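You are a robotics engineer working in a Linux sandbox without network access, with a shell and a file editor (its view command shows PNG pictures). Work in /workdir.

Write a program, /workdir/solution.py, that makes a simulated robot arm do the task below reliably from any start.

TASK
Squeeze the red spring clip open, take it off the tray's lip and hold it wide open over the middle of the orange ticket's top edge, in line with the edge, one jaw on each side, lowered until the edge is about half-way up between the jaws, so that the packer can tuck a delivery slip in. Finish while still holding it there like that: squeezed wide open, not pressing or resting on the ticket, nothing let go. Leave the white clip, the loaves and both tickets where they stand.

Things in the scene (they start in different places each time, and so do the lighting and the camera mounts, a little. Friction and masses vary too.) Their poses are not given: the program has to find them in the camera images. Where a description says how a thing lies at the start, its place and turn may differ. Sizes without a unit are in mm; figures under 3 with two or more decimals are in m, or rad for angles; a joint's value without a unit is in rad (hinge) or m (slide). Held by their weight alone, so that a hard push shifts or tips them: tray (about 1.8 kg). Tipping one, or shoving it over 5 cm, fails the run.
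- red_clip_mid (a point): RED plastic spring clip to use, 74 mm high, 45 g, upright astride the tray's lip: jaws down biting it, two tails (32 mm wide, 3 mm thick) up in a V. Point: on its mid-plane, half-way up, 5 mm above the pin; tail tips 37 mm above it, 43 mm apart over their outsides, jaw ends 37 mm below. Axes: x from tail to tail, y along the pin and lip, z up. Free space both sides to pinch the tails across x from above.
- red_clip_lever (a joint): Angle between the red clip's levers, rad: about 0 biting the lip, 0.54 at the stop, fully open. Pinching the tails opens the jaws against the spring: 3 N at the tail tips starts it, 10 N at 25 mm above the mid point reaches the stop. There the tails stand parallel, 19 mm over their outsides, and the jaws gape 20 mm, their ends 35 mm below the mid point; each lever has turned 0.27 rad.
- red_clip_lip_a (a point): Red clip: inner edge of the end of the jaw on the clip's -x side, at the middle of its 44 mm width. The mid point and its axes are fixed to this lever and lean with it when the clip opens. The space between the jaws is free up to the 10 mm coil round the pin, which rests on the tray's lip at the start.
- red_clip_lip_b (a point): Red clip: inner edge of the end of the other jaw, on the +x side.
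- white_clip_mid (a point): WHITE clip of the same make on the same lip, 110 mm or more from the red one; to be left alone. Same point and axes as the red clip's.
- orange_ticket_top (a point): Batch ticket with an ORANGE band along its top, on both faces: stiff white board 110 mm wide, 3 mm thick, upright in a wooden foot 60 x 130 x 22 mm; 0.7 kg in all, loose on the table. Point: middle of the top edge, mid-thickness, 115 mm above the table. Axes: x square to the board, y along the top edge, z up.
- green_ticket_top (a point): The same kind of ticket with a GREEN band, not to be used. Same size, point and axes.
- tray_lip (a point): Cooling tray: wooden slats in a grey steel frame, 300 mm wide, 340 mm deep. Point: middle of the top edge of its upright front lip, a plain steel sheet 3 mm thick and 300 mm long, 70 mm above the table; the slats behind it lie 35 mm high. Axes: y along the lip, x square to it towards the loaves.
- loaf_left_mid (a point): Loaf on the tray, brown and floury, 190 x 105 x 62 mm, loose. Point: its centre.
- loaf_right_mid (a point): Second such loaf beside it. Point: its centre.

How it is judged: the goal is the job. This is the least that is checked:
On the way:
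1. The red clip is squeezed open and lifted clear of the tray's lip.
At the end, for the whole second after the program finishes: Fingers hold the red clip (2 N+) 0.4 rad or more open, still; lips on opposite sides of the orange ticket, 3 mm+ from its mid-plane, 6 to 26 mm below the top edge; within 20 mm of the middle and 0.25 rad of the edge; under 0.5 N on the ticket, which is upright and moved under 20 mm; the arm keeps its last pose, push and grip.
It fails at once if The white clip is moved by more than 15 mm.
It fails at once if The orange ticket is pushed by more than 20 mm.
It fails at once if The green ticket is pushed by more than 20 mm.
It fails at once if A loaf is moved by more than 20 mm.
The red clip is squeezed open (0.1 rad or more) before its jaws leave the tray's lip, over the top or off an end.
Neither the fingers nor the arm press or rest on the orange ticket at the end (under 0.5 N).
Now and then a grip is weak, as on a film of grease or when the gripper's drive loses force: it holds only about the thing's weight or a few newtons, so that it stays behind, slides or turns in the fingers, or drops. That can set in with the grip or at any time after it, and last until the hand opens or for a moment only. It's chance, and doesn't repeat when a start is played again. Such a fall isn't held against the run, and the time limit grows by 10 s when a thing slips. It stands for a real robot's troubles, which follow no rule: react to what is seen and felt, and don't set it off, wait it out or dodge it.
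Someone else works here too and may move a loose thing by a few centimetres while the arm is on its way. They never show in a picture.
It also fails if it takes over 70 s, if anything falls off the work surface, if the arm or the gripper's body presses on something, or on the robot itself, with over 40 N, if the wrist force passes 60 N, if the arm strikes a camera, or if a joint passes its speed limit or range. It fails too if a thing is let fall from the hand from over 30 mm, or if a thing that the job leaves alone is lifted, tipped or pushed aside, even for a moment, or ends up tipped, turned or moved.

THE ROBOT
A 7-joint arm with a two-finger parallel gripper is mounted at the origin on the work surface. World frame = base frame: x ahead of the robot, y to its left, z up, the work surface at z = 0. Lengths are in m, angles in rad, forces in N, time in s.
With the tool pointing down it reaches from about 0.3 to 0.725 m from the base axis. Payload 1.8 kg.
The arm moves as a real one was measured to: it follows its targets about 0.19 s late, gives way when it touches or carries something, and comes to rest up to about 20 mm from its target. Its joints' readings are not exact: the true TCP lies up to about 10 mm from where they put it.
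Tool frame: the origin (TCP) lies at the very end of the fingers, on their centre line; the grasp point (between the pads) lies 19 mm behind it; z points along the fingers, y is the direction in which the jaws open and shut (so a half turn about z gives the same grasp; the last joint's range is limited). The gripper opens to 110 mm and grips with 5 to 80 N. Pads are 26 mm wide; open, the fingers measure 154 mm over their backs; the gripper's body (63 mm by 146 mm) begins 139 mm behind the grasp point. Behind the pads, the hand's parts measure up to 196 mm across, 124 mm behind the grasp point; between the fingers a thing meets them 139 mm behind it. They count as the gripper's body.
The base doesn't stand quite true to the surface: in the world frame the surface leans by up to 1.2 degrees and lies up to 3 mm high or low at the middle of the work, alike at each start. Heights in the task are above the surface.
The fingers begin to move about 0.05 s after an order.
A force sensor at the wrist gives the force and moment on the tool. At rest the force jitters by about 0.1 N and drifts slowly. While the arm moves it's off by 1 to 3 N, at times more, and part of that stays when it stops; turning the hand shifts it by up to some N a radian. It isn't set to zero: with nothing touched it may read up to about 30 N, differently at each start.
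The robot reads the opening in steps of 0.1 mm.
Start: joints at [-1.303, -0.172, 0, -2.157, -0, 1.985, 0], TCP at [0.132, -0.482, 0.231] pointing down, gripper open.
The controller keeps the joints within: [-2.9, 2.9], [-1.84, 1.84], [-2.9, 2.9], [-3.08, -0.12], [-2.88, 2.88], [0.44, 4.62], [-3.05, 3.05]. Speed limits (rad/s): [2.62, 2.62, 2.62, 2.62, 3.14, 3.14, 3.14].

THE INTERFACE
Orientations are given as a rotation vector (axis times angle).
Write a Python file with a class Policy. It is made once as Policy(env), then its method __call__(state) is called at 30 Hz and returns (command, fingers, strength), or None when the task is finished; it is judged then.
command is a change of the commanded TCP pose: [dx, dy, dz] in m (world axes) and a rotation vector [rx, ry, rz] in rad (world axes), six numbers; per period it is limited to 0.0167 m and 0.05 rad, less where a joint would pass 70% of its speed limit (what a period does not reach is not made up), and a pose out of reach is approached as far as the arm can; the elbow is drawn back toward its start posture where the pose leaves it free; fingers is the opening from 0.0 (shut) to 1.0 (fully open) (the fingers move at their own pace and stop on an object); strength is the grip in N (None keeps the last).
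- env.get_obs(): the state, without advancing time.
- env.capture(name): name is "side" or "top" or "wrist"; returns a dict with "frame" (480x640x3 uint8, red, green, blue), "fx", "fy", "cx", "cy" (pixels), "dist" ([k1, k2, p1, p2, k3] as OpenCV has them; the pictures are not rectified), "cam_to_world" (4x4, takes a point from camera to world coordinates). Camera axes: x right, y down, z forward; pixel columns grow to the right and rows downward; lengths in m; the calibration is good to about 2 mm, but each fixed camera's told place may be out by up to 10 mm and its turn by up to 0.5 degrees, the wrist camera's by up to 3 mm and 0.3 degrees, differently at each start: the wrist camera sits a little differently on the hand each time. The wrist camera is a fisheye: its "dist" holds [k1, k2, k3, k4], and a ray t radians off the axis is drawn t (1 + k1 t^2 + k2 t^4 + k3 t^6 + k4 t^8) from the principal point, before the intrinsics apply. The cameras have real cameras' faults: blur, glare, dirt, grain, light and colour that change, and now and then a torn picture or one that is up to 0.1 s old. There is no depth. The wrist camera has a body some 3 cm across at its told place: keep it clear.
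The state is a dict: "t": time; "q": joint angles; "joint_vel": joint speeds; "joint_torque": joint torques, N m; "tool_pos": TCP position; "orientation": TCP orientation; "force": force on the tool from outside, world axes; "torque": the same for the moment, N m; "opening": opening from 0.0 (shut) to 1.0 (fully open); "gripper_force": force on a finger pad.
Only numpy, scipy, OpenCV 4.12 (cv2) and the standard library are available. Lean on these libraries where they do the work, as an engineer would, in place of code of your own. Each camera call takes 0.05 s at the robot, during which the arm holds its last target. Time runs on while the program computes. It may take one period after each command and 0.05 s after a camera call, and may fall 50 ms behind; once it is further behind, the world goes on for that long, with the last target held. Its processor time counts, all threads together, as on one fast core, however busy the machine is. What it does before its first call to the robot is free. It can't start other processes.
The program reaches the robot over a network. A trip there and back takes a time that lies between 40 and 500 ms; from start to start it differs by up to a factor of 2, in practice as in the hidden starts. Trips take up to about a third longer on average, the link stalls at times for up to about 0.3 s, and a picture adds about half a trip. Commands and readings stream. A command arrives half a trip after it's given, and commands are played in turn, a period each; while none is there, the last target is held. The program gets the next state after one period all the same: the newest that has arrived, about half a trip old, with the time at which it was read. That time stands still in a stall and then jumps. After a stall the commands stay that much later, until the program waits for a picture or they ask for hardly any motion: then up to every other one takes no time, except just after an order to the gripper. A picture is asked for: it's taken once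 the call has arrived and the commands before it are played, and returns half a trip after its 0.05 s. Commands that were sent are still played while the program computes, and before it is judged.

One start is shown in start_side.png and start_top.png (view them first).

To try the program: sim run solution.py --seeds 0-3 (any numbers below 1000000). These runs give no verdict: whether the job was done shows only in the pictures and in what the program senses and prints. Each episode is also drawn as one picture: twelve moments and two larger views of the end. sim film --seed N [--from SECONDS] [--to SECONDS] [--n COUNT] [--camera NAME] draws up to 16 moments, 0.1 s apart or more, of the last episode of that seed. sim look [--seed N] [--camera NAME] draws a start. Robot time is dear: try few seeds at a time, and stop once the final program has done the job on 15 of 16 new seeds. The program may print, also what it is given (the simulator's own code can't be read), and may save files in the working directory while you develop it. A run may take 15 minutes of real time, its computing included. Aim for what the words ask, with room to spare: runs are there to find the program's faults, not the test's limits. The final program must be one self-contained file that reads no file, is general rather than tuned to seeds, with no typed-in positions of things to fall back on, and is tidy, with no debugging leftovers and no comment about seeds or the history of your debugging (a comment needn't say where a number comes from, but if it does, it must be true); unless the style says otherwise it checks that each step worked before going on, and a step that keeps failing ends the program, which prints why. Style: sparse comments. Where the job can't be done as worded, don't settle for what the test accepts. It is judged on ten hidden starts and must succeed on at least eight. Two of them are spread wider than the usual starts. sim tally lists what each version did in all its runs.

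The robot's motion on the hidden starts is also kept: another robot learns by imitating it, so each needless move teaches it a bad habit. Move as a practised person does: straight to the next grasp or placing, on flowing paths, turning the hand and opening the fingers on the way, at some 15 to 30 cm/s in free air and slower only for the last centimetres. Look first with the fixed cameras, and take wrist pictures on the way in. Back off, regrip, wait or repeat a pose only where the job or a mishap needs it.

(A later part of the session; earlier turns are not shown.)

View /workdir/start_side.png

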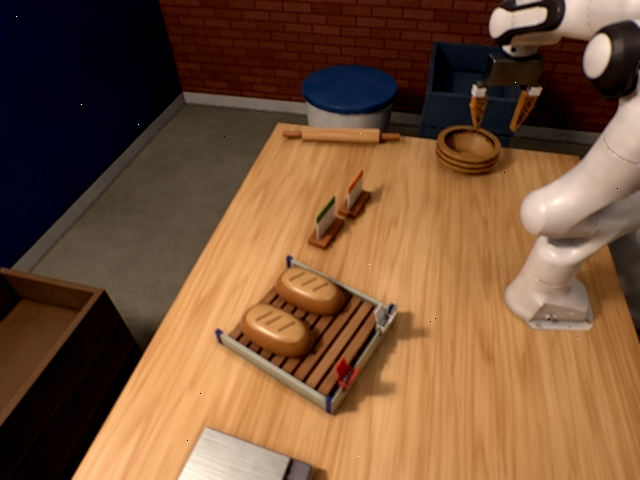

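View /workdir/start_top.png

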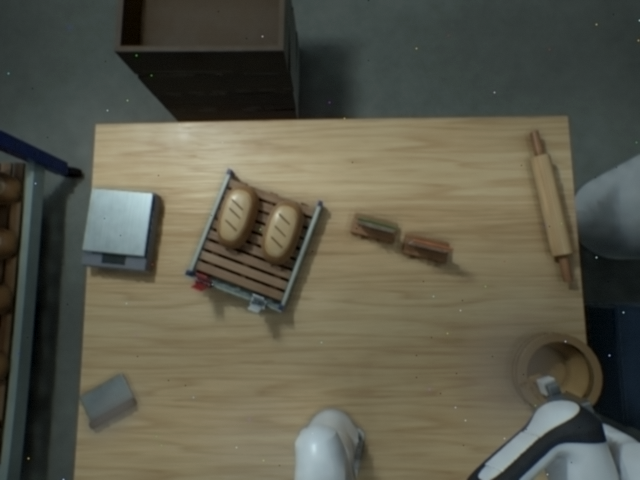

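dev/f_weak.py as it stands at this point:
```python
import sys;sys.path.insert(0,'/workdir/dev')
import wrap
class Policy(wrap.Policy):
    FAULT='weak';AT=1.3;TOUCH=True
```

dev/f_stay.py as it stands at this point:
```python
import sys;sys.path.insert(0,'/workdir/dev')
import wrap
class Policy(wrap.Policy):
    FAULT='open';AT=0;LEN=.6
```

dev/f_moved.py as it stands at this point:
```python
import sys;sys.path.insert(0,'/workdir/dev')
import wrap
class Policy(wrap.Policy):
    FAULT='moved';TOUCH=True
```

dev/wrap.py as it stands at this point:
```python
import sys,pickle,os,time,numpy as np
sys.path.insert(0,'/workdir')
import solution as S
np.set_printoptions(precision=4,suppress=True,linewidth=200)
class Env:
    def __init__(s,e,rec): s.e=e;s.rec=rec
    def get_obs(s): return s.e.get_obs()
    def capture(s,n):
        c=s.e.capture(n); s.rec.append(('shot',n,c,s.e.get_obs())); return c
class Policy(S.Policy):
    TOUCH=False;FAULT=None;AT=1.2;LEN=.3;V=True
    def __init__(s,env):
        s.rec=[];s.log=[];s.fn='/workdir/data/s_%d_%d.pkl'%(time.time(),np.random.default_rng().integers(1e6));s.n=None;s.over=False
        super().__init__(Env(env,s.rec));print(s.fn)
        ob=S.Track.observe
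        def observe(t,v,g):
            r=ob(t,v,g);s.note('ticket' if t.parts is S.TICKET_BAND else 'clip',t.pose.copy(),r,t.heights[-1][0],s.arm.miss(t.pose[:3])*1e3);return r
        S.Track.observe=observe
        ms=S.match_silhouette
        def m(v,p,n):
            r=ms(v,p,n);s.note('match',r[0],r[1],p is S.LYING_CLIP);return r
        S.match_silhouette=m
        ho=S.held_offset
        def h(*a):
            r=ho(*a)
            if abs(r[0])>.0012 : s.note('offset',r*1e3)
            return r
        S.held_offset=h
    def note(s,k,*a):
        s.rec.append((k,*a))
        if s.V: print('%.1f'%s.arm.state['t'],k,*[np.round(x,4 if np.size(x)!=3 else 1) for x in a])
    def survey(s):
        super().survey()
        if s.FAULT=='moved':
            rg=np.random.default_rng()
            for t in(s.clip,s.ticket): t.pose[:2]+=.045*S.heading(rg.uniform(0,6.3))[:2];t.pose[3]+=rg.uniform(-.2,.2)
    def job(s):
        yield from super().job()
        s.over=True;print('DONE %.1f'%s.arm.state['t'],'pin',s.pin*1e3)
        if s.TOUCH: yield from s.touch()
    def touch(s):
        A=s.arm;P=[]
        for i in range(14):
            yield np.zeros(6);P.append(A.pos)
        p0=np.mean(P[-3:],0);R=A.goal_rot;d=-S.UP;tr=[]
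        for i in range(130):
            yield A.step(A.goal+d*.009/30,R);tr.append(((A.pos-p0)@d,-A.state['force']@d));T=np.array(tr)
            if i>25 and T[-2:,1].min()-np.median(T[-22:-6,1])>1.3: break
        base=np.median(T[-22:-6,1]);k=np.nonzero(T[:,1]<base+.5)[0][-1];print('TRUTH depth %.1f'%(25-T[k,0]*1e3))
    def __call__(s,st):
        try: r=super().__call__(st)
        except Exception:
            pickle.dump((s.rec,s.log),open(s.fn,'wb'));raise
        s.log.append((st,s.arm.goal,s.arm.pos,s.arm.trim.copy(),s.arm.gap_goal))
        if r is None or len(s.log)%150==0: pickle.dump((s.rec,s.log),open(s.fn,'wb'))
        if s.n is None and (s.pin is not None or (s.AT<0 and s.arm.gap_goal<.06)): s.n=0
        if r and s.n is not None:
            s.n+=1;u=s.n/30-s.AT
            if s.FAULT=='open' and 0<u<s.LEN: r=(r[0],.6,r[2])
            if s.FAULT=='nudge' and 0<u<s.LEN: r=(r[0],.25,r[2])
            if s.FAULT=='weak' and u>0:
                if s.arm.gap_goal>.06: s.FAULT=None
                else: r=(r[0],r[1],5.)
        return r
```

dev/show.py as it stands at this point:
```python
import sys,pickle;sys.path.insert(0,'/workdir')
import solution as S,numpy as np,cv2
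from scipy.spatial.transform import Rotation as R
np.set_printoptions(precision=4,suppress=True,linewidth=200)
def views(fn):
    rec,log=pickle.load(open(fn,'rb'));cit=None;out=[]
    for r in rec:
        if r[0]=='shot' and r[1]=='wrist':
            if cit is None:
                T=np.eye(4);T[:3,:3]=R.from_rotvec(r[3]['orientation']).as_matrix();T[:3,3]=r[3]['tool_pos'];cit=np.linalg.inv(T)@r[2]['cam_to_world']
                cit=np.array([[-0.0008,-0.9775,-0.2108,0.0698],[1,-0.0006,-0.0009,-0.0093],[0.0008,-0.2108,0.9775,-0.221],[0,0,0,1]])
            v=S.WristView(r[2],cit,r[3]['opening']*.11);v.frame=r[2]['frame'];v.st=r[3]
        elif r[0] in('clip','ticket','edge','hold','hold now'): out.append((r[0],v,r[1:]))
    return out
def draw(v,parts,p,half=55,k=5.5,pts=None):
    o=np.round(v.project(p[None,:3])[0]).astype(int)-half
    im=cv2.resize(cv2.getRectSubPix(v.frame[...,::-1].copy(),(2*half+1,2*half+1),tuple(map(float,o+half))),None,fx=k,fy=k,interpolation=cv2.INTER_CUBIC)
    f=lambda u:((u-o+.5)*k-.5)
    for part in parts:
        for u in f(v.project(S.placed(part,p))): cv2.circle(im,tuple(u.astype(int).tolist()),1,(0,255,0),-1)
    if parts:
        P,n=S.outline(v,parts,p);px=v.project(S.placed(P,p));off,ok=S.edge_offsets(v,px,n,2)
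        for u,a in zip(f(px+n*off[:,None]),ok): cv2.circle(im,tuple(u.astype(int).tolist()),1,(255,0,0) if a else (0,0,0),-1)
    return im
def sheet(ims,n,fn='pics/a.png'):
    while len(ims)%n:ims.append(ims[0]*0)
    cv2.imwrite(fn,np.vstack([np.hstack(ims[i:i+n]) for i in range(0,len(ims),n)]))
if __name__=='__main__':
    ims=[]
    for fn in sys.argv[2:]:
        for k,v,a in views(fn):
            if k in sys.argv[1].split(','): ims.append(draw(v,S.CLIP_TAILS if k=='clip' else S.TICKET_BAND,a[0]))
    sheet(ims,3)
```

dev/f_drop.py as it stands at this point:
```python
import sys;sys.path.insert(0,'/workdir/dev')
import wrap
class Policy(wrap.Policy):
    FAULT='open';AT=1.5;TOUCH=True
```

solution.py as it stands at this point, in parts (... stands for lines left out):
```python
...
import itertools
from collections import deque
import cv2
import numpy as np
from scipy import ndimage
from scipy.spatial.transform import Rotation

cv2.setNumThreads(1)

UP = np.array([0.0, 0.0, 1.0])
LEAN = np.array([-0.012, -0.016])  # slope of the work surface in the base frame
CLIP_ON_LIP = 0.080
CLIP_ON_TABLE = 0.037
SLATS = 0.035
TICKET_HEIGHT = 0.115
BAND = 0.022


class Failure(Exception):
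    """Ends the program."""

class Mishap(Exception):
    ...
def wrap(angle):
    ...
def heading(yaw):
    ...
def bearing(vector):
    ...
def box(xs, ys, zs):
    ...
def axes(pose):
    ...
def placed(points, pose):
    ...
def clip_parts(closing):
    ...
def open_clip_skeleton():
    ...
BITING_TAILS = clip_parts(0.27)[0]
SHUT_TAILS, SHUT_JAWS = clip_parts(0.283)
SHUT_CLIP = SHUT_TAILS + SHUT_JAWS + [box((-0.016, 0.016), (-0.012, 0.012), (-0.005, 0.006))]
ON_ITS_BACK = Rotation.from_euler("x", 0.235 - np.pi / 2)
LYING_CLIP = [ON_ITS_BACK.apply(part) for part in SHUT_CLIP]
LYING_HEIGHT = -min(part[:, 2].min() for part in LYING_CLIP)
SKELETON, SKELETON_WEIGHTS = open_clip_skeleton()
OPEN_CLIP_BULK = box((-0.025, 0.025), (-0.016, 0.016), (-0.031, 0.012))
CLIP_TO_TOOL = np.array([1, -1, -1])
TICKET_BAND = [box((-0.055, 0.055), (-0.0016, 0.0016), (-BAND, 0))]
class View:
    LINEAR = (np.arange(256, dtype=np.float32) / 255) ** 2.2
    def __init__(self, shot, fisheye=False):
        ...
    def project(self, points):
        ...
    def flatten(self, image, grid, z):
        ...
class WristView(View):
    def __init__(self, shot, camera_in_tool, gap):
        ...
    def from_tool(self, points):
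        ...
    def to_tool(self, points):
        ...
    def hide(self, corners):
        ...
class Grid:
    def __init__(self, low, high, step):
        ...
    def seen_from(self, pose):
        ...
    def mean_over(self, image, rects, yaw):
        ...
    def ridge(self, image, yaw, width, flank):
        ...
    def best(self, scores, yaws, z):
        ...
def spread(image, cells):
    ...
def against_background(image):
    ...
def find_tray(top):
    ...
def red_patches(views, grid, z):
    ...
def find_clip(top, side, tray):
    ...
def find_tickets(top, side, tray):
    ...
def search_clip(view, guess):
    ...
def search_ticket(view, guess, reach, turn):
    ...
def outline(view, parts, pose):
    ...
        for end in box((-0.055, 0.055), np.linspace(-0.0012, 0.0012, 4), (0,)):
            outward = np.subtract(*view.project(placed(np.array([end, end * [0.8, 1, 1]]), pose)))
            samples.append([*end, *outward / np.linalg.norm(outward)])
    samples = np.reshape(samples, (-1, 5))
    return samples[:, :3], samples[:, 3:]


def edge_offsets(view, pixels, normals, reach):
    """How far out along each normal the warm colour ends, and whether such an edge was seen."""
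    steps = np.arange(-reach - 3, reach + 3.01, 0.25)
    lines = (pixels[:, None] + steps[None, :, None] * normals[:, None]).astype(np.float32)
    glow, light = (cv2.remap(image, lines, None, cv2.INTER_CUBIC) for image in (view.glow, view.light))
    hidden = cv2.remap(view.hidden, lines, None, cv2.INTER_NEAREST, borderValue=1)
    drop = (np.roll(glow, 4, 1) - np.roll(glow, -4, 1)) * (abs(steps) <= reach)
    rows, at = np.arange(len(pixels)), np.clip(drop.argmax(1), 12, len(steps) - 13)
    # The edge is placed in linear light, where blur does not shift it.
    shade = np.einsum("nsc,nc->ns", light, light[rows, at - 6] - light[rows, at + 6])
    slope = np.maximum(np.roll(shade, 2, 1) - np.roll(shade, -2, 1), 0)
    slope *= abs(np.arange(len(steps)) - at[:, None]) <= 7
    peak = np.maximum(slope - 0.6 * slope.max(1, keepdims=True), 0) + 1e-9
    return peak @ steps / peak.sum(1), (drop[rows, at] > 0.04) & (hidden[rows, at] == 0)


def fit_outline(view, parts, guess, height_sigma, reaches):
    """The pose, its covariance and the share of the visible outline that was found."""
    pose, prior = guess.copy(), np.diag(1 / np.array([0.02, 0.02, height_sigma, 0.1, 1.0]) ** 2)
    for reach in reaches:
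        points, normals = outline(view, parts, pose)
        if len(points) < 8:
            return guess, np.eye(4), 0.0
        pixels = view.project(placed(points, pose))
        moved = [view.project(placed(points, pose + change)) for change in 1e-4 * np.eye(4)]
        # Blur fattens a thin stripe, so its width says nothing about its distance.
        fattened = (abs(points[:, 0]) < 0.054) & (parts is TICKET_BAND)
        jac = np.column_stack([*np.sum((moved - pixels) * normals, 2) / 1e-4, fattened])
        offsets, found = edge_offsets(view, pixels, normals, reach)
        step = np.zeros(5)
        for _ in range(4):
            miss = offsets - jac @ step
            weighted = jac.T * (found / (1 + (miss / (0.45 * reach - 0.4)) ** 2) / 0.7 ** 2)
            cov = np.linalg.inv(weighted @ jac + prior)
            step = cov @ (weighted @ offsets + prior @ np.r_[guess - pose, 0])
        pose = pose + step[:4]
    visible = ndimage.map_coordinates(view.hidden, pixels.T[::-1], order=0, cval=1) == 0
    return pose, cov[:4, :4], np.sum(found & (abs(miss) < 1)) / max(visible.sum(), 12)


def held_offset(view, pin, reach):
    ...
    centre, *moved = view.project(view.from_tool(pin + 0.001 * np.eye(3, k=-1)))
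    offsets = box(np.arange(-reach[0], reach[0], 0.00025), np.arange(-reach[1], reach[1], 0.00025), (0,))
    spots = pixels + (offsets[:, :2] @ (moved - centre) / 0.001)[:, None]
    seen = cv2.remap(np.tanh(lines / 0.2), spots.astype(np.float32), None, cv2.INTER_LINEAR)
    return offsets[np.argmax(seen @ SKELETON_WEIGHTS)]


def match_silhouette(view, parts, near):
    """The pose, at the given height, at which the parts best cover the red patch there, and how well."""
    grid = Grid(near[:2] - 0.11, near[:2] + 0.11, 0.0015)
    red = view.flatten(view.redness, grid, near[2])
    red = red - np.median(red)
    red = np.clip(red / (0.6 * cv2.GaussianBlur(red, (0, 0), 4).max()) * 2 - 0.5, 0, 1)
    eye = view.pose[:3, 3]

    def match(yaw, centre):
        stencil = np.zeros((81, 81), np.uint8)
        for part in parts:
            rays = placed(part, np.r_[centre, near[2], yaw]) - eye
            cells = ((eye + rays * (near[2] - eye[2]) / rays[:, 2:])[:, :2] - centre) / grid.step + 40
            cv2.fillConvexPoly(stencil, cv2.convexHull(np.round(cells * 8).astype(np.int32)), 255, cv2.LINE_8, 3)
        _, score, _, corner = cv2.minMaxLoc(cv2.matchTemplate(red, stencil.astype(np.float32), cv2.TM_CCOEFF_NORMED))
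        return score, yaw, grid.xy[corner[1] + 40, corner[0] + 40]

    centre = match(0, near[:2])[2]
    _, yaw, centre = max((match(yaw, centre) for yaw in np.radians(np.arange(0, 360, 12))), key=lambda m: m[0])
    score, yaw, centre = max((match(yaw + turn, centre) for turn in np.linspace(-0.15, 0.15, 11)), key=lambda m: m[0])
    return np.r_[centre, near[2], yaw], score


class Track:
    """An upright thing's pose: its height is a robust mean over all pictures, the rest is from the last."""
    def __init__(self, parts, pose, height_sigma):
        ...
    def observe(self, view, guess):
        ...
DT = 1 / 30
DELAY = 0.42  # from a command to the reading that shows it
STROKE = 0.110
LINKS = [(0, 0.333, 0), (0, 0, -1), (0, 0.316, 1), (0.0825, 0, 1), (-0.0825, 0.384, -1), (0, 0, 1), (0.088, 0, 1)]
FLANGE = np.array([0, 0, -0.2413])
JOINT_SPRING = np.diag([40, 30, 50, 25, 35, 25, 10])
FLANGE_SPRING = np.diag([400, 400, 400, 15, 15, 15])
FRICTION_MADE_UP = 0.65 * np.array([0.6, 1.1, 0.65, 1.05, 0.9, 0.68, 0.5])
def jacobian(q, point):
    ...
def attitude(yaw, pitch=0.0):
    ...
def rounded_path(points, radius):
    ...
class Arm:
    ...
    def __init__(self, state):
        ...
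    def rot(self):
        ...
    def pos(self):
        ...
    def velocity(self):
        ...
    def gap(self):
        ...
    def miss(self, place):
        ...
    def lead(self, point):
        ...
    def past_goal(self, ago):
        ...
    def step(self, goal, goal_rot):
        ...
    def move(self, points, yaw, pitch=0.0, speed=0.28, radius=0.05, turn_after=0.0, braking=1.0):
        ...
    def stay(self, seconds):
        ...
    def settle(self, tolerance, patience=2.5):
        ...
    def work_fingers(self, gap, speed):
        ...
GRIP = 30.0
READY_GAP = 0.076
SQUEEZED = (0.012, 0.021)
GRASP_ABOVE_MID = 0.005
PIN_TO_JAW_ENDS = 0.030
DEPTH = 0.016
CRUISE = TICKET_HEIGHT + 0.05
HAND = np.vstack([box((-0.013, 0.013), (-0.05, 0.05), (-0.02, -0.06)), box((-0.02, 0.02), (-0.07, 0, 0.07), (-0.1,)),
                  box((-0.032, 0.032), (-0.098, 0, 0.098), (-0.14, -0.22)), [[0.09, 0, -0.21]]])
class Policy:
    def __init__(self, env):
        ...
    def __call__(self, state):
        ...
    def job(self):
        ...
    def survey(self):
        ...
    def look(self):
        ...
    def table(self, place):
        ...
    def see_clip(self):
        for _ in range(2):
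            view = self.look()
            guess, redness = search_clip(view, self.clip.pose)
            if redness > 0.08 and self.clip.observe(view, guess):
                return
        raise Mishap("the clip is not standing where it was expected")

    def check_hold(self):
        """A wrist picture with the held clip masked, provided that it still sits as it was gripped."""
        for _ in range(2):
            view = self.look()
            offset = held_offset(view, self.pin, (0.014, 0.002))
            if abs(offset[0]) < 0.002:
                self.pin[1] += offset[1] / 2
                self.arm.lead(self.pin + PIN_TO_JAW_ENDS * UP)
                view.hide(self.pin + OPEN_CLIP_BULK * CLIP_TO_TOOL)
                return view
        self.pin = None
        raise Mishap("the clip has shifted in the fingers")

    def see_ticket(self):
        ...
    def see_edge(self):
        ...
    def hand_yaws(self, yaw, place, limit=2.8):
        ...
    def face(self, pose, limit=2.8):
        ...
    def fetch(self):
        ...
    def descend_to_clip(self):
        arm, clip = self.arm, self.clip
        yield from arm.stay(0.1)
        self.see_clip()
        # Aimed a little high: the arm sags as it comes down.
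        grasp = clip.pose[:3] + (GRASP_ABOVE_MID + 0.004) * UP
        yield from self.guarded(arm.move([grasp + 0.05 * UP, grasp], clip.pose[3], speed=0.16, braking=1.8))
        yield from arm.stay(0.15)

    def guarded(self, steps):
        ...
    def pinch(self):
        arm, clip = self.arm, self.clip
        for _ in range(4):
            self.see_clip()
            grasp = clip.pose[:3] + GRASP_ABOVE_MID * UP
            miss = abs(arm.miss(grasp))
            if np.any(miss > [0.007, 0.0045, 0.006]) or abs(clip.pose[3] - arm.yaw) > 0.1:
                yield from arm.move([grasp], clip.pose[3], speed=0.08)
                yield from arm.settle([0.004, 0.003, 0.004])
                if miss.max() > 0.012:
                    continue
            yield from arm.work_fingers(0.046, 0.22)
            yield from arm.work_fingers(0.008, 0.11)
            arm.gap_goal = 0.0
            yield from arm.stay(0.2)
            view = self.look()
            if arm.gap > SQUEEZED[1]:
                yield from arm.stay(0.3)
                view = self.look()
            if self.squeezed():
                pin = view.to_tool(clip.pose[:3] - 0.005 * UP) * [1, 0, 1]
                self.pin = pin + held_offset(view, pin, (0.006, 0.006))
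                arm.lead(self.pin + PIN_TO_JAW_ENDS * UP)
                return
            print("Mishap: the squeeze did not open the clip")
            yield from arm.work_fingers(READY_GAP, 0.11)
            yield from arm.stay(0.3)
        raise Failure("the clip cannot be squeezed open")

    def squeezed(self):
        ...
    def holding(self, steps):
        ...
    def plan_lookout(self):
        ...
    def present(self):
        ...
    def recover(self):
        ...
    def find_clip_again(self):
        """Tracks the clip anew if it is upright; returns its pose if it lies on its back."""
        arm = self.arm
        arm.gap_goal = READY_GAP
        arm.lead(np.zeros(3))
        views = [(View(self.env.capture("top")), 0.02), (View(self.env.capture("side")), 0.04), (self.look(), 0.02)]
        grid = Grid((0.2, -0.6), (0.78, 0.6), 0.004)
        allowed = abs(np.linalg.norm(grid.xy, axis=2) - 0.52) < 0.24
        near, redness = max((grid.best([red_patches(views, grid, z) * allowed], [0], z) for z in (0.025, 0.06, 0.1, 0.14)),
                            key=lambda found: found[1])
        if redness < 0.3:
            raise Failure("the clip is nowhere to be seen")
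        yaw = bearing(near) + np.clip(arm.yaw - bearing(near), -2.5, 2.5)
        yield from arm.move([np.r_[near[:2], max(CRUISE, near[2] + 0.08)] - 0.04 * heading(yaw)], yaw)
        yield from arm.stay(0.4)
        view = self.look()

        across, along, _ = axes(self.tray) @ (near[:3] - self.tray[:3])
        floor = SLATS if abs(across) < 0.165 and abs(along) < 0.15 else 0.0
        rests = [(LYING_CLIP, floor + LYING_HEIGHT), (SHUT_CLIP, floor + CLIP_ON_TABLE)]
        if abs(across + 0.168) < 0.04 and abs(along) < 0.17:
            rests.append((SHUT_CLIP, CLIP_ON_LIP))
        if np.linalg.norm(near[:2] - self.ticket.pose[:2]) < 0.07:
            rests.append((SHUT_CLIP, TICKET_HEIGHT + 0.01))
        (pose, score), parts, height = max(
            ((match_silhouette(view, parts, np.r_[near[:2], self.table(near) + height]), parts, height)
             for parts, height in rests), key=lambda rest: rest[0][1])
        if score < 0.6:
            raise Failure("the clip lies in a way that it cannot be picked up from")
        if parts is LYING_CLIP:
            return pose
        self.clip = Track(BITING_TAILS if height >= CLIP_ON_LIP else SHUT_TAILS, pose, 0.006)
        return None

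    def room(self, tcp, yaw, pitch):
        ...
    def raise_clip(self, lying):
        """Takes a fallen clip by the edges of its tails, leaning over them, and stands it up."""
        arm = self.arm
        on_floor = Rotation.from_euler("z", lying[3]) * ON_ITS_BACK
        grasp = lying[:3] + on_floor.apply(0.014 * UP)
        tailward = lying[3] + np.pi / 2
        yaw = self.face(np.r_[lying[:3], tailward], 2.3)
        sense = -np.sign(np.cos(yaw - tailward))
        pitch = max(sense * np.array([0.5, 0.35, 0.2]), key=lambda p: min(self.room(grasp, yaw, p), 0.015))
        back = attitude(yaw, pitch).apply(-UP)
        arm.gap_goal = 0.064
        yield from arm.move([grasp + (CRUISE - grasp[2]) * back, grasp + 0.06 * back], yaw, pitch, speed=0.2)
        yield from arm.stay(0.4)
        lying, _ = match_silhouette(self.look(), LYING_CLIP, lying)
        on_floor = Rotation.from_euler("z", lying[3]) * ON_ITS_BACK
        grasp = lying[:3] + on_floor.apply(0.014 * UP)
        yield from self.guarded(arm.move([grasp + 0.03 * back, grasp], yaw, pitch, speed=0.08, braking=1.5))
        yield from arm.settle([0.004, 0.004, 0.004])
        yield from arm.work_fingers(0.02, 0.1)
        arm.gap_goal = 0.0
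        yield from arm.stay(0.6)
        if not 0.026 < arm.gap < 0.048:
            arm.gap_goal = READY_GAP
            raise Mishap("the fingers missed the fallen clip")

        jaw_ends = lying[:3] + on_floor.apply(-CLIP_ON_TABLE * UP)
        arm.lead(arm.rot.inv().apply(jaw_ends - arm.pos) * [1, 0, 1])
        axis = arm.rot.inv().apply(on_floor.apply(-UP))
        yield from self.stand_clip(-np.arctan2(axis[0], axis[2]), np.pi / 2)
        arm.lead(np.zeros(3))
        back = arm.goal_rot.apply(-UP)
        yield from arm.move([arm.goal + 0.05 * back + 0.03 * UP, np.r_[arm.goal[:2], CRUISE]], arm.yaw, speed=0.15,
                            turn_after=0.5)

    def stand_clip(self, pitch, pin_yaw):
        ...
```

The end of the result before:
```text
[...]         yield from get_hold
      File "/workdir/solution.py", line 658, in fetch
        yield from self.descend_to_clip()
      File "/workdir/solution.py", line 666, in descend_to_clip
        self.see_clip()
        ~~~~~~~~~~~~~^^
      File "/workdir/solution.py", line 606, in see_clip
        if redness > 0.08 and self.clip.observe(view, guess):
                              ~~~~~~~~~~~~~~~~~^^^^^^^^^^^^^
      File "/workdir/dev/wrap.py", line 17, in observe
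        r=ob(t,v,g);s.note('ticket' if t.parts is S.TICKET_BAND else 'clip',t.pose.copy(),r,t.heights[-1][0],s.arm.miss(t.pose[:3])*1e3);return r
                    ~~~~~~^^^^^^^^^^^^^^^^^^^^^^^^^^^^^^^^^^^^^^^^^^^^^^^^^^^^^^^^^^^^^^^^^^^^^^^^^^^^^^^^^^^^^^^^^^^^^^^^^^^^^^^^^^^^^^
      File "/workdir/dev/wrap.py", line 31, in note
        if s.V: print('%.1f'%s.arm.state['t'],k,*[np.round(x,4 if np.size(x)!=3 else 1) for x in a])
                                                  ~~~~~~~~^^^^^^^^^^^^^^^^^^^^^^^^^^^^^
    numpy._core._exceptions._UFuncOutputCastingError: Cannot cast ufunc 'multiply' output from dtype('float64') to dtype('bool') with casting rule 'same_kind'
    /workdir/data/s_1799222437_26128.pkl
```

```bash
cd /workdir; rm data/s_*; sed -i 's/np.round(x,4 if/np.round(1.*x,4 if/' dev/wrap.py
F='grep -v drawn\|printed\|^1.run'
sim run dev/f_weak.py --seeds 24 | $F | cut -c1-170 | tee /tmp/o; grep -q Traceback /tmp/o || (sim run dev/f_drop.py --seeds 25; sim run dev/f_stay.py --seeds 26;  sim run dev/f_moved.py --seeds 27) | $F | cut -c1-170
```

```text
seed 24: ran (24.25 s, 0.61 s of it while the program computed)
  peaks (forces smoothed over 0.04 s; joint_speed as a share of its limit): {'wrist_N': 8.43, 'joint_speed': 0.26}
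    /workdir/data/s_1799222451_307870.pkl
    4.7 clip [ 0.4134  0.116   0.0771 -1.9314] 1.0 0.0764 [ -16.8   16.7 -100.7]
    6.5 clip [ 0.4135  0.1177  0.0809 -1.9363] 1.0 0.0815 [ 3.6 -1.  -4.5]
    Mishap: the grip on the clip gave way
    13.8 clip [ 0.4269 -0.054   0.0366 -1.9175] 1.0 0.0363 [ 5.5 -1.7 -6.6]
    16.7 ticket [ 0.4838 -0.2635  0.123  -1.9208] 1.0 0.1235 [-90.1  72.7 -38.3]
    18.6 ticket [ 0.4835 -0.2623  0.1224 -1.9269] 1.0 0.1209 [  3.4   2.8 -15.1]
    20.2 ticket [ 0.4837 -0.262   0.1204 -1.9282] 1.0 0.1184 [ 0.2 -0.2 13.5]
    DONE 20.2 pin [-5.2344 -1.125  13.0132]
    TRUTH depth 13.2
seed 25: ran (40.04 s, 0.97 s of it while the program computed)
  peaks (forces smoothed over 0.04 s; joint_speed as a share of its limit): {'wrist_N': 24.33, 'joint_speed': 0.38}
    /workdir/data/s_1799222473_411594.pkl
    5.5 clip [ 0.4744  0.3262  0.0789 -1.9446] 1.0 0.0808 [  8.2  19.5 -92.7]
    7.2 clip [ 0.4733  0.3294  0.0761 -1.9324] 1.0 0.0758 [ 4.3 -3.9 -8.3]
    8.3 offset [ 1.3 -0.7  0. ]
    Mishap: the grip on the clip gave way
    13.4 match [0.5595 0.118  0.0462 4.9371] 0.8175 1.0
    13.4 match [0.5505 0.112  0.0703 0.2094] 0.6748 0.0
    16.2 match [0.517  0.101  0.0462 4.7571] 0.7819 1.0
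    Mishap: the hand met something on its way down
    21.2 match [0.539  0.1045 0.047  4.8471] 0.8006 1.0
    21.2 match [0.5375 0.1045 0.0711 1.5855] 0.6809 0.0
    23.1 match [0.5205 0.0995 0.047  1.4361] 0.7907 1.0
    Mishap: the hand met something on its way down
    28.1 match [0.5265 0.1015 0.0473 4.7871] 0.8058 1.0
    28.1 match [0.522  0.103  0.0714 1.6155] 0.6845 0.0
    30.1 match [0.508  0.0995 0.0473 1.4961] 0.8009 1.0
    Mishap: the hand met something on its way down
    35.0 match [0.516  0.104  0.0473 4.7871] 0.806 1.0
    35.0 match [0.5115 0.104  0.0715 1.6155] 0.6818 0.0
    37.1 match [0.4975 0.102  0.0473 1.4961] 0.7953 1.0
    Mishap: the hand met something on its way down
    Giving up: too many mishaps
seed 26: ran (28.71 s, 0.68 s of it while the program computed)
  peaks (forces smoothed over 0.04 s; joint_speed as a share of its limit): {'wrist_N': 11.25, 'joint_speed': 0.27}
    /workdir/data/s_1799222514_680214.pkl
    5.5 clip [ 0.5477  0.3002  0.0804 -1.2301] 1.0 0.0815 [ -8.2   1.2 -89.1]
    7.2 clip [ 0.5464  0.3021  0.0759 -1.219 ] 1.0 0.0752 [ 7.4  0.  -9.9]
    8.8 offset [-1.2  0.8  0. ]
    Mishap: the grip on the clip gave way
    11.0 offset [10.  -0.8  0. ]
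    11.3 offset [10.  -0.8  0. ]
    Mishap: the clip has shifted in the fingers
    17.8 clip [ 0.4377  0.2654  0.0347 -1.2212] 1.0 0.0347 [-3.   8.4  5.9]
    23.5 ticket [ 0.4229 -0.3021  0.1246 -1.4057] 1.0 0.1252 [-101.3   -6.6  -42.1]
    25.4 ticket [ 0.4239 -0.3024  0.1253 -1.4132] 1.0 0.1259 [ -2.4   1.  -16.1]
    27.3 ticket [ 0.4236 -0.3014  0.1245 -1.41  ] 1.0 0.1234 [ 0.8 -0.2 14.4]
    DONE 27.3 pin [-1.8122  0.625   9.3641]
seed 27: ran (18.73 s, 0.67 s of it while the program computed)
  peaks (forces smoothed over 0.04 s; joint_speed as a share of its limit): {'wrist_N': 8.32, 'joint_speed': 0.23}
    /workdir/data/s_1799222538_117891.pkl
    5.5 clip [ 0.4178  0.226   0.08   -1.7089] 1.0 0.0806 [-40.4  36.3 -94.8]
    7.4 clip [ 0.417   0.2291  0.0788 -1.7201] 1.0 0.0785 [ 4.5 -1.3 -9.1]
    11.2 ticket [ 0.4952 -0.1705  0.1357 -2.6979] 1.0 0.1365 [-33.2  72.7 -24.1]
    13.0 ticket [ 0.4991 -0.1703  0.1218 -2.7053] 1.0 0.1211 [  5.3   2.  -29.8]
    15.1 ticket [ 0.4995 -0.1695  0.1207 -2.7139] 1.0 0.1199 [ 1.4 -0.3 15.3]
    DONE 15.1 pin [-4.0888  2.625  18.1267]
    TRUTH depth 15.1
```

```bash
cd /workdir; python3 - <<'E'
import pickle,cv2,numpy as np
rec,log=pickle.load(open('data/s_1799222473_411594.pkl','rb'));W=[r[2]['frame'] for r in rec if r[0]=='shot' and r[1]=='wrist']
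ims=[cv2.resize(f[120:340,200:440,::-1],None,fx=2.5,fy=2.5,interpolation=cv2.INTER_CUBIC) for f in W[4:7]]
rec,log=pickle.load(open('data/s_1799222538_117891.pkl','rb'));W=[r[2]['frame'] for r in rec if r[0]=='shot' and r[1]=='wrist']
b=[cv2.resize(f[120:340,200:440,::-1],None,fx=2.5,fy=2.5,interpolation=cv2.INTER_CUBIC) for f in W[4:7]]
cv2.imwrite('pics/a.png',np.vstack([np.hstack(ims),np.hstack(b)]))
E
ls -t pics | head -5
```

View /workdir/pics/a.png

```text
a.png
film_43_27.png
film_42_26.png
film_41_25.png
film_40_24.png
```

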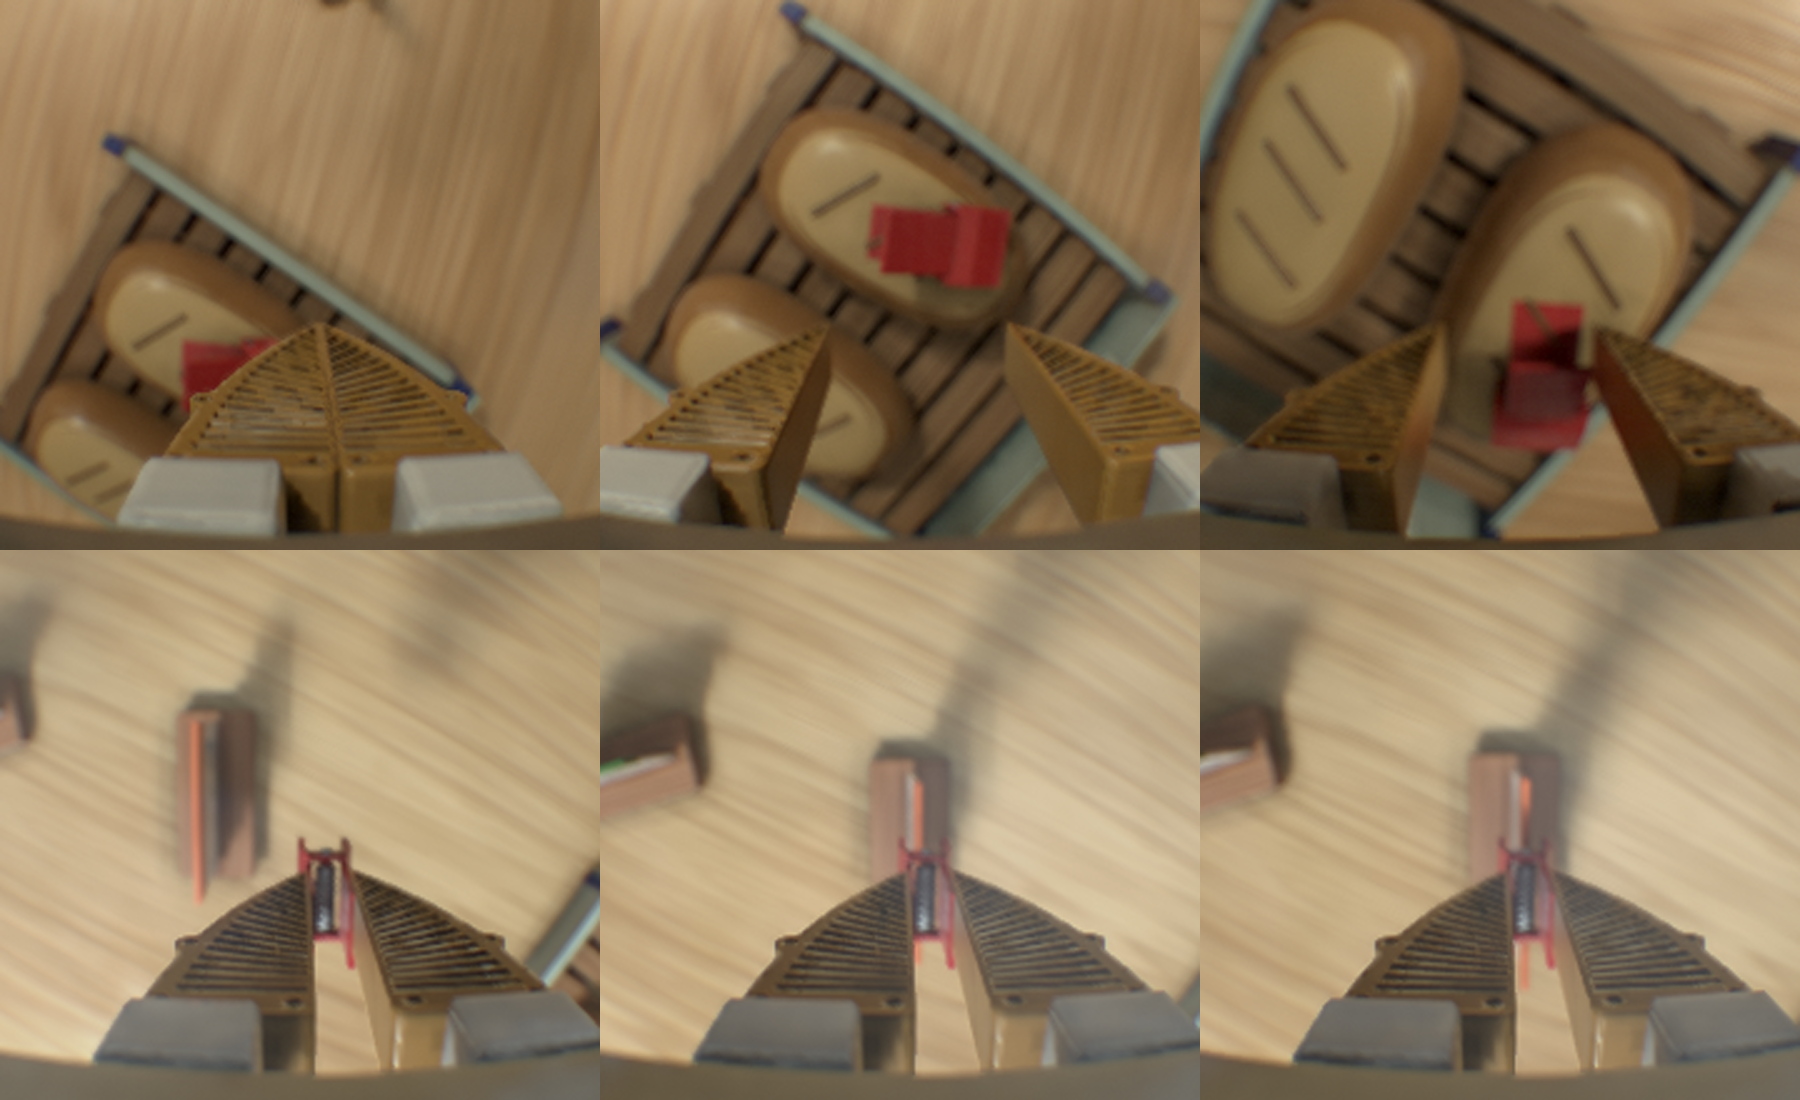

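```bash
cd /workdir; cat > dev/dbg.py <<'E'
from show import *
V=views('data/s_1799222538_117891.pkl');k,v,a=[x for x in V if x[0]=='ticket'][0];ims=[]
p=np.array([.4995,-.1695,.1207,-2.71]);g,st=S.search_ticket(v,p+[.03,.02,0,.1],.09,.5);print(g,st)
for gg in (g,p):
    r=S.fit_outline(v,S.TICKET_BAND,gg,.015,(6,4,2.5,2.5));print(r[0],np.sqrt(np.diag(r[1])),r[2]);ims.append(draw(v,S.TICKET_BAND,r[0],45,9))
sheet(ims,2)
V=views('data/s_1799222473_411594.pkl')
rec,log=pickle.load(open('data/s_1799222473_411594.pkl','rb'));W=[r for r in rec if r[0]=='shot' and r[1]=='wrist']
cit=np.linalg.inv(v.tool)@v.pose
for w in W[5:7]:
  v=S.WristView(w[2],cit,.07)
  for h in (0,.035,.07,.085,.097,.11): print(h,S.match_silhouette(v,S.LYING_CLIP,np.array([.55,.11,h+S.LYING_HEIGHT])))
E
python3 dev/dbg.py
```

View /workdir/pics/a.png

```text
[ 0.501  -0.1705  0.1207 -2.69  ] 0.23607090318512988
[ 0.495  -0.1705  0.1362 -2.698 ] [0.0005 0.0004 0.0021 0.0062] 0.975
[ 0.495  -0.1705  0.1365 -2.6978] [0.0005 0.0004 0.0021 0.0062] 0.975
0 (array([0.548 , 0.1215, 0.0129, 4.9371]), 0.7217411994934082)
0.035 (array([0.5585, 0.117 , 0.0479, 4.9371]), 0.8232026100158691)
0.07 (array([0.5645, 0.1155, 0.0829, 4.8771]), 0.9359915852546692)
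0.085 (array([0.566 , 0.1155, 0.0979, 4.8471]), 0.9666406512260437)
0.097 (array([0.5675, 0.114 , 0.1099, 4.8471]), 0.964067816734314)
0.11 (array([0.5705, 0.1125, 0.1229, 4.8471]), 0.9249875545501709)
0 (array([0.5285, 0.1005, 0.0129, 1.5555]), 0.7125119566917419)
0.035 (array([0.518 , 0.102 , 0.0479, 4.7871]), 0.7840468883514404)
0.07 (array([0.548 , 0.108 , 0.0829, 4.8471]), 0.9110113978385925)
0.085 (array([0.5585, 0.111 , 0.0979, 4.8471]), 0.9411220550537109)
0.097 (array([0.5645, 0.114 , 0.1099, 4.8771]), 0.9135370850563049)
0.11 (array([0.575 , 0.1155, 0.1229, 4.8771]), 0.8633393049240112)
```

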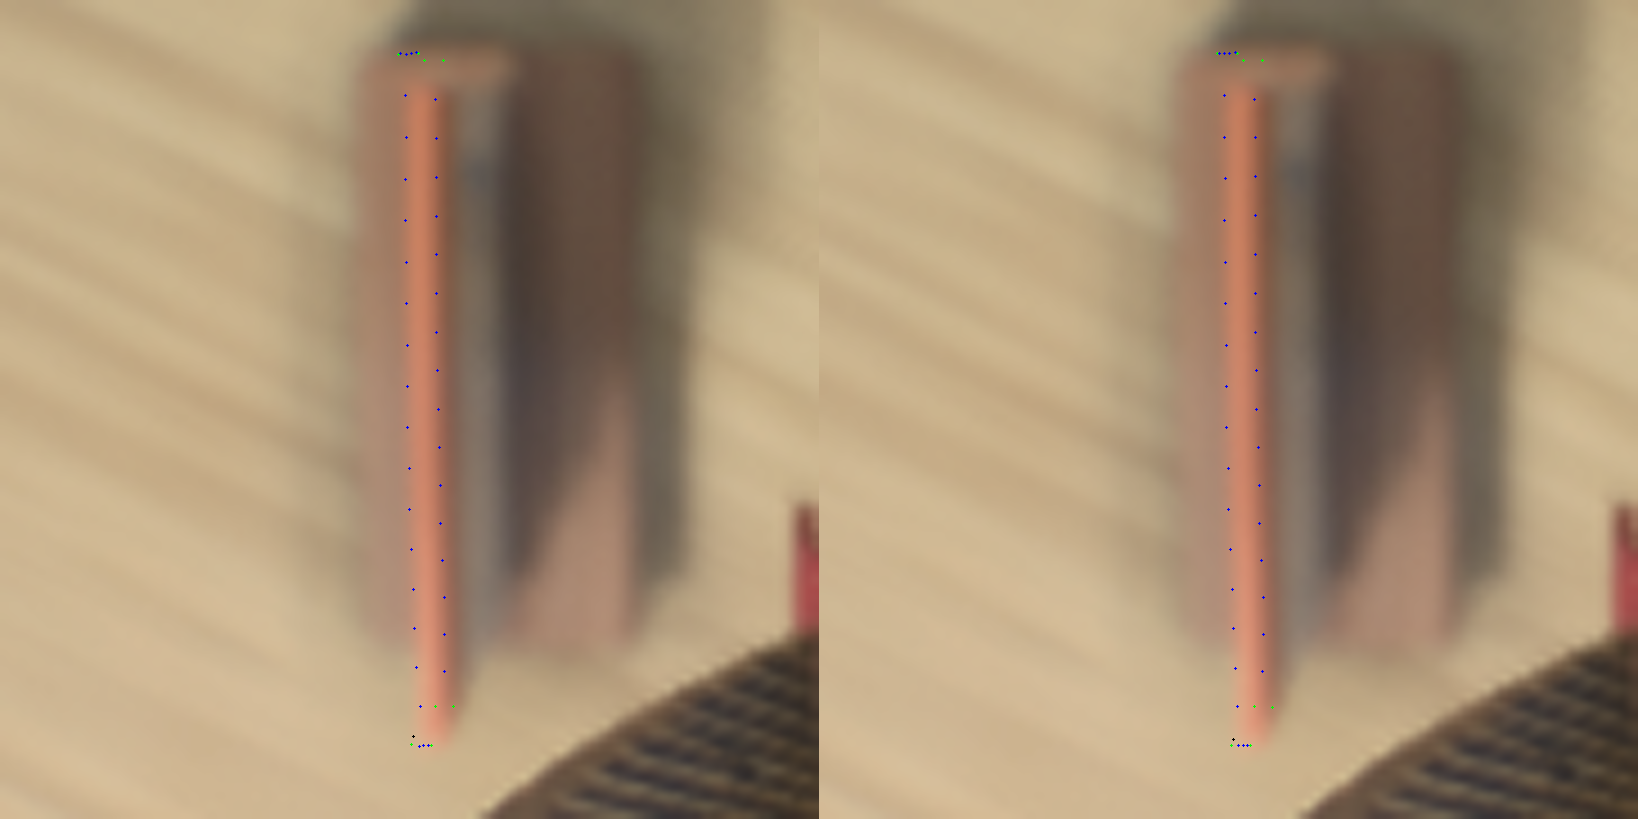

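```bash
cd /workdir; python3 - <<'E'
s=open('solution.py').read()
s=s.replace('''def edge_offsets(view, pixels, normals, reach):
    """How far out along each normal the warm colour ends, and whether such an edge was seen."""''','''def edge_offsets(view, pixels, normals, stripe_end, reach):
    """How far out along each normal the warm colour ends, and whether such an edge was seen."""''')
s=s.replace('''    glow, light = (cv2.remap(image, lines, None, cv2.INTER_CUBIC) for image in (view.glow, view.light))
''','''    aside = (4 * normals[:, None, ::-1] * [1, -1]).astype(np.float32)

    def profiles(image):
        """A stripe's end is told from an edge behind it by its contrast with its flanks."""
        middle, left, right = (cv2.remap(image, at, None, cv2.INTER_CUBIC) for at in (lines, lines + aside, lines - aside))
        middle[stripe_end] -= (left + right)[stripe_end] / 2
        return middle

    glow, light = profiles(view.glow), profiles(view.light)
''')
s=s.replace('''        # Blur fattens a thin stripe, so its width says nothing about its distance.
        fattened = (abs(points[:, 0]) < 0.054) & (parts is TICKET_BAND)
''','''        stripe_end = abs(points[:, 0]) > 0.054
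        # Blur fattens a thin stripe, so its width says nothing about its distance.
        fattened = ~stripe_end & (parts is TICKET_BAND)
''').replace("edge_offsets(view, pixels, normals, reach)","edge_offsets(view, pixels, normals, stripe_end, reach)")
s=s.replace("def match_silhouette(view, parts, near):","def match_silhouette(view, parts, near, any_yaw=True):")
s=s.replace('''    centre = match(0, near[:2])[2]
    _, yaw, centre = max((match(yaw, centre) for yaw in np.radians(np.arange(0, 360, 12))), key=lambda m: m[0])
''','''    _, yaw, centre = match(near[3], near[:2])
    if any_yaw:
        _, yaw, centre = max((match(yaw, centre) for yaw in np.radians(np.arange(0, 360, 15))), key=lambda m: m[0])
''')
s=s.replace('''        floor = SLATS if abs(across) < 0.165 and abs(along) < 0.15 else 0.0
        rests = [(LYING_CLIP, floor + LYING_HEIGHT), (SHUT_CLIP, floor + CLIP_ON_TABLE)]
''','''        floors = [0.0] if max(abs(across), abs(along)) > 0.13 else []
        if max(abs(across), abs(along)) < 0.18:
            floors += [SLATS, (SLATS + LOAVES) / 2, LOAVES]
        rests = [(LYING_CLIP, floor + LYING_HEIGHT) for floor in floors] + [(SHUT_CLIP, floors[0] + CLIP_ON_TABLE)]
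''').replace("SLATS = 0.035","SLATS = 0.035\nLOAVES = 0.095")
s=s.replace("np.r_[near[:2], self.table(near) + height])","np.r_[near[:2], self.table(near) + height, 0])").replace("score < 0.6:","score < 0.75:")
s=s.replace('''        lying, _ = match_silhouette(self.look(), LYING_CLIP, lying)
''','''        view = self.look()
        rises = (-0.016, -0.008, 0, 0.008, 0.016) if lying[2] - self.table(lying) > SLATS + 0.025 else (0,)
        lying, score = max((match_silhouette(view, LYING_CLIP, lying + [0, 0, rise, 0], False) for rise in rises),
                           key=lambda found: found[1])
        if score < 0.75:
            raise Mishap("the fallen clip does not lie as it seemed to")
''')
s=s.replace("grasp + (CRUISE - grasp[2]) * back","grasp + max(0.09, CRUISE - grasp[2]) * back").replace("max(CRUISE, near[2] + 0.08)","max(CRUISE, near[2] + 0.1)")
s=s.replace("(GRASP_ABOVE_MID + 0.004)","(GRASP_ABOVE_MID + 0.002)").replace("miss > [0.007, 0.0045, 0.006]","miss > [0.008, 0.005, 0.006]")
open('solution.py','w').write(s)
s=open('dev/wrap.py').read().replace("def m(v,p,n):","def m(v,p,*n):").replace("ms(v,p,n)","ms(v,p,*n)")
open('dev/wrap.py','w').write(s)
s=open('dev/show.py').read().replace("S.edge_offsets(v,px,n,2)","S.edge_offsets(v,px,n,abs(P[:,0])>.054,2)")
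open('dev/show.py','w').write(s)
E
sed -i '/^V=views(.data\/s_1799222473/,$d' dev/dbg.py; python3 dev/dbg.py; python3 dev/t_off.py | sed 's/\[[^]]*\]//g'
printf "import sys;sys.path.insert(0,'/workdir/dev')\nimport wrap\nclass Policy(wrap.Policy):\n    FAULT='open';AT=2.0;TOUCH=True\n" > dev/f_drop.py; sim run dev/f_drop.py --seeds 28-29 | cut -c1-150
```

```text
[ 0.501  -0.1705  0.1207 -2.69  ] 0.23607090318512988
[ 0.5001 -0.171   0.1225 -2.6974] [0.0008 0.0004 0.0027 0.0065] 0.925
[ 0.5001 -0.171   0.1226 -2.6975] [0.0008 0.0004 0.0027 0.0065] 0.925
202487 c1 76.8 c1 80.1 c1 80.3  st 0.27/0.05 prior 121.0 t1 125.8(127.0) s0  t1 124.3(122.4) s1  t1 122.0(120.5) s0
651371 c1 71.2 c1 75.9 c1 76.7  st 0.23/0.03 prior 117.9 t1 121.6(122.4) s0  t1 121.6(122.4) s2  t1 121.2(121.0) s0
111013 c1 76.1 c1 80.9  st 0.30/0.10 prior 119.6 t1 121.8(122.3) s0  t1 122.5(123.2) s1  t1 123.2(124.1) s0 TRUE 121.9
371992 c1 74.1 c1 74.8  st 0.26/0.04 prior 113.8 t1 120.0(121.2) s0  t1 119.2(118.9) s1  t1 119.8(120.4) s1 TRUE 115.5
774541 c1 71.2 c1 74.1  st 0.18/0.06 prior 118.2 t1 123.9(124.9) s0  t1 121.1(119.5) s1  t1 119.9(119.2) s0 TRUE 119.0
973745 c1 79.7 c1 80.0  st 0.29/0.08 prior 120.6 t1 124.4(125.3) s0  t1 124.4(124.3) s1  t1 123.0(120.2) s0 TRUE 122.1
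368336 c1 69.7 c1 78.8  st 0.18/0.03 prior 120.2 t1 127.3(128.3) s0  t1 129.3(132.4) s1  t1 126.4(123.8) s0
691861 c1 75.1 c1 77.2  st 0.17/0.03 prior 119.8 t1 121.2(121.6) s0  t1 121.2(121.6) s2  t1 121.0(120.9) s0
727832 c1 76.5 c1 79.2  st 0.19/0.03 prior 119.4 t1 122.9(123.7) s0  t1 121.4(120.2) s0  t1 121.2(121.0) s0
920029 c1 73.8 c1 75.8  st 0.26/0.03 prior 115.8 t1 118.5(119.8) s1  t1 122.3(124.5) s1  t1 123.1(123.4) s0
672867 c1 69.5 c1 73.1  st 0.32/0.07 prior 115.8 t1 119.5(120.4) s0  t1 117.0(115.4) s1  t1 117.6(117.9) s0
618743 c1 75.1 c1 74.8  st 0.23/0.06 prior 118.1 t1 122.4(123.4) s0  t1 122.0(121.7) s1  t1 123.5(125.8) s1
145341 c1 79.2 c1 82.2  st 0.18/0.07 prior 125.8 t1 132.5(133.5) s0  t1 134.5(138.3) s1  t1 132.7(125.8) s1
236979 c1 80.2 c1 84.4  st 0.21/0.04 prior 120.7 t1 122.0(122.4) s0  t1 122.5(122.9) s1  t1 123.2(124.3) s0
897849 c1 80.4 c1 81.3  st 0.24/0.05 prior 121.2 t1 123.0(123.6) s0  t1 121.5(119.8) s1  t1 122.2(122.8) s0
497955 c1 79.0 c1 79.4  st 0.24/0.05 prior 123.7 t1 126.3(127.0) s0  t1 125.0(123.7) s1  t1 124.9(124.7) s0
753960 c1 82.8 c1 81.5  st 0.27/0.04 prior 120.7 t1 123.4(124.3) s0  t1 123.4(123.4) s1  t1 123.4(123.4) s0
1_1980 c1 79.3 c1 78.7  st 0.24/0.03 prior 120.6 t1 123.9(124.8) s0  t1 124.2(124.5) s1  t1 124.0(123.6) s0
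seed 28: ran (33.92 s, 0.73 s of it while the program computed)
  peaks (forces smoothed over 0.04 s; joint_speed as a share of its limit): {'wrist_N': 8.15, 'joint_speed': 0.69}
  printed:
    /workdir/data/s_1799222615_595663.pkl
    5.1 clip [ 0.4994  0.1479  0.0761 -1.9258] 1.0 0.0755 [-12.4  21.5 -98.5]
    7.0 clip [ 0.499   0.1508  0.0777 -1.933 ] 1.0 0.0779 [ 3.4 -1.  -3.3]
    Mishap: the grip on the clip gave way
    13.6 match [ 0.665  -0.3115  0.0157  3.867 ] 0.954 1.0
    13.6 match [ 0.662  -0.307   0.0398  0.7854] 0.7598 0.0
    15.8 match [ 0.663  -0.3105  0.0157  3.897 ] 0.971 1.0
    Mishap: the clip dropped on the way to the table
    32.4 match [ 0.382  -0.65    0.0233 -0.15  ] 0.0 1.0
    32.4 match [ 0.382  -0.65    0.0475 -0.15  ] 0.0 0.0
    Giving up: the clip lies in a way that it cannot be picked up from
seed 29: ran (44.27 s, 0.76 s of it while the program computed)
  peaks (forces smoothed over 0.04 s; joint_speed as a share of its limit): {'wrist_N': 8.45, 'joint_speed': 0.53}
  printed:
    /workdir/data/s_1799222615_210257.pkl
    5.7 clip [ 0.475   0.3554  0.0802 -2.0667] 1.0 0.0813 [  6.3  10.4 -89.7]
    7.5 clip [ 0.4738  0.358   0.0784 -2.0596] 1.0 0.0781 [ 4.8 -4.7 -4.7]
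    8.4 offset [-1.2  0.3  0. ]
    Mishap: the grip on the clip gave way
    14.4 match [ 0.4935 -0.0515  0.0171  2.588 ] 0.9654 1.0
    14.4 match [ 0.5025 -0.041   0.0412  2.708 ] 0.7815 0.0
    17.3 match [ 0.493  -0.052   0.0171  2.588 ] 0.9072 1.0
    32.1 clip [ 0.3975 -0.0672  0.044   0.4592] 1.0 0.0447 [  5.6  -4.3 -99.3]
    33.9 clip [ 0.3978 -0.0655  0.0427  0.4474] 1.0 0.0424 [-1.8  2.6 -7.7]
    34.9 offset [1.5 0.  0. ]
    37.0 ticket [ 0.5945 -0.2184  0.1252 -0.4557] 1.0 0.126 [-88.1 -40.7 -35.2]
    39.0 ticket [ 0.5946 -0.2179  0.1265 -0.4448] 1.0 0.1369 [ -5.9   3.6 -12.7]
    40.5 offset [-1.2  1.5  0. ]
    40.5 ticket [ 0.5952 -0.2175  0.1259 -0.4541] 1.0 0.1254 [ 0.3  1.  14. ]
    DONE 40.5 pin [ 1.1071  0.875  15.0956]
    TRUTH depth 13.3
seed 28 drawn, picture: /workdir/pics/film_45_28.png
seed 29 drawn, picture: /workdir/pics/film_45_29.png
2 run
```

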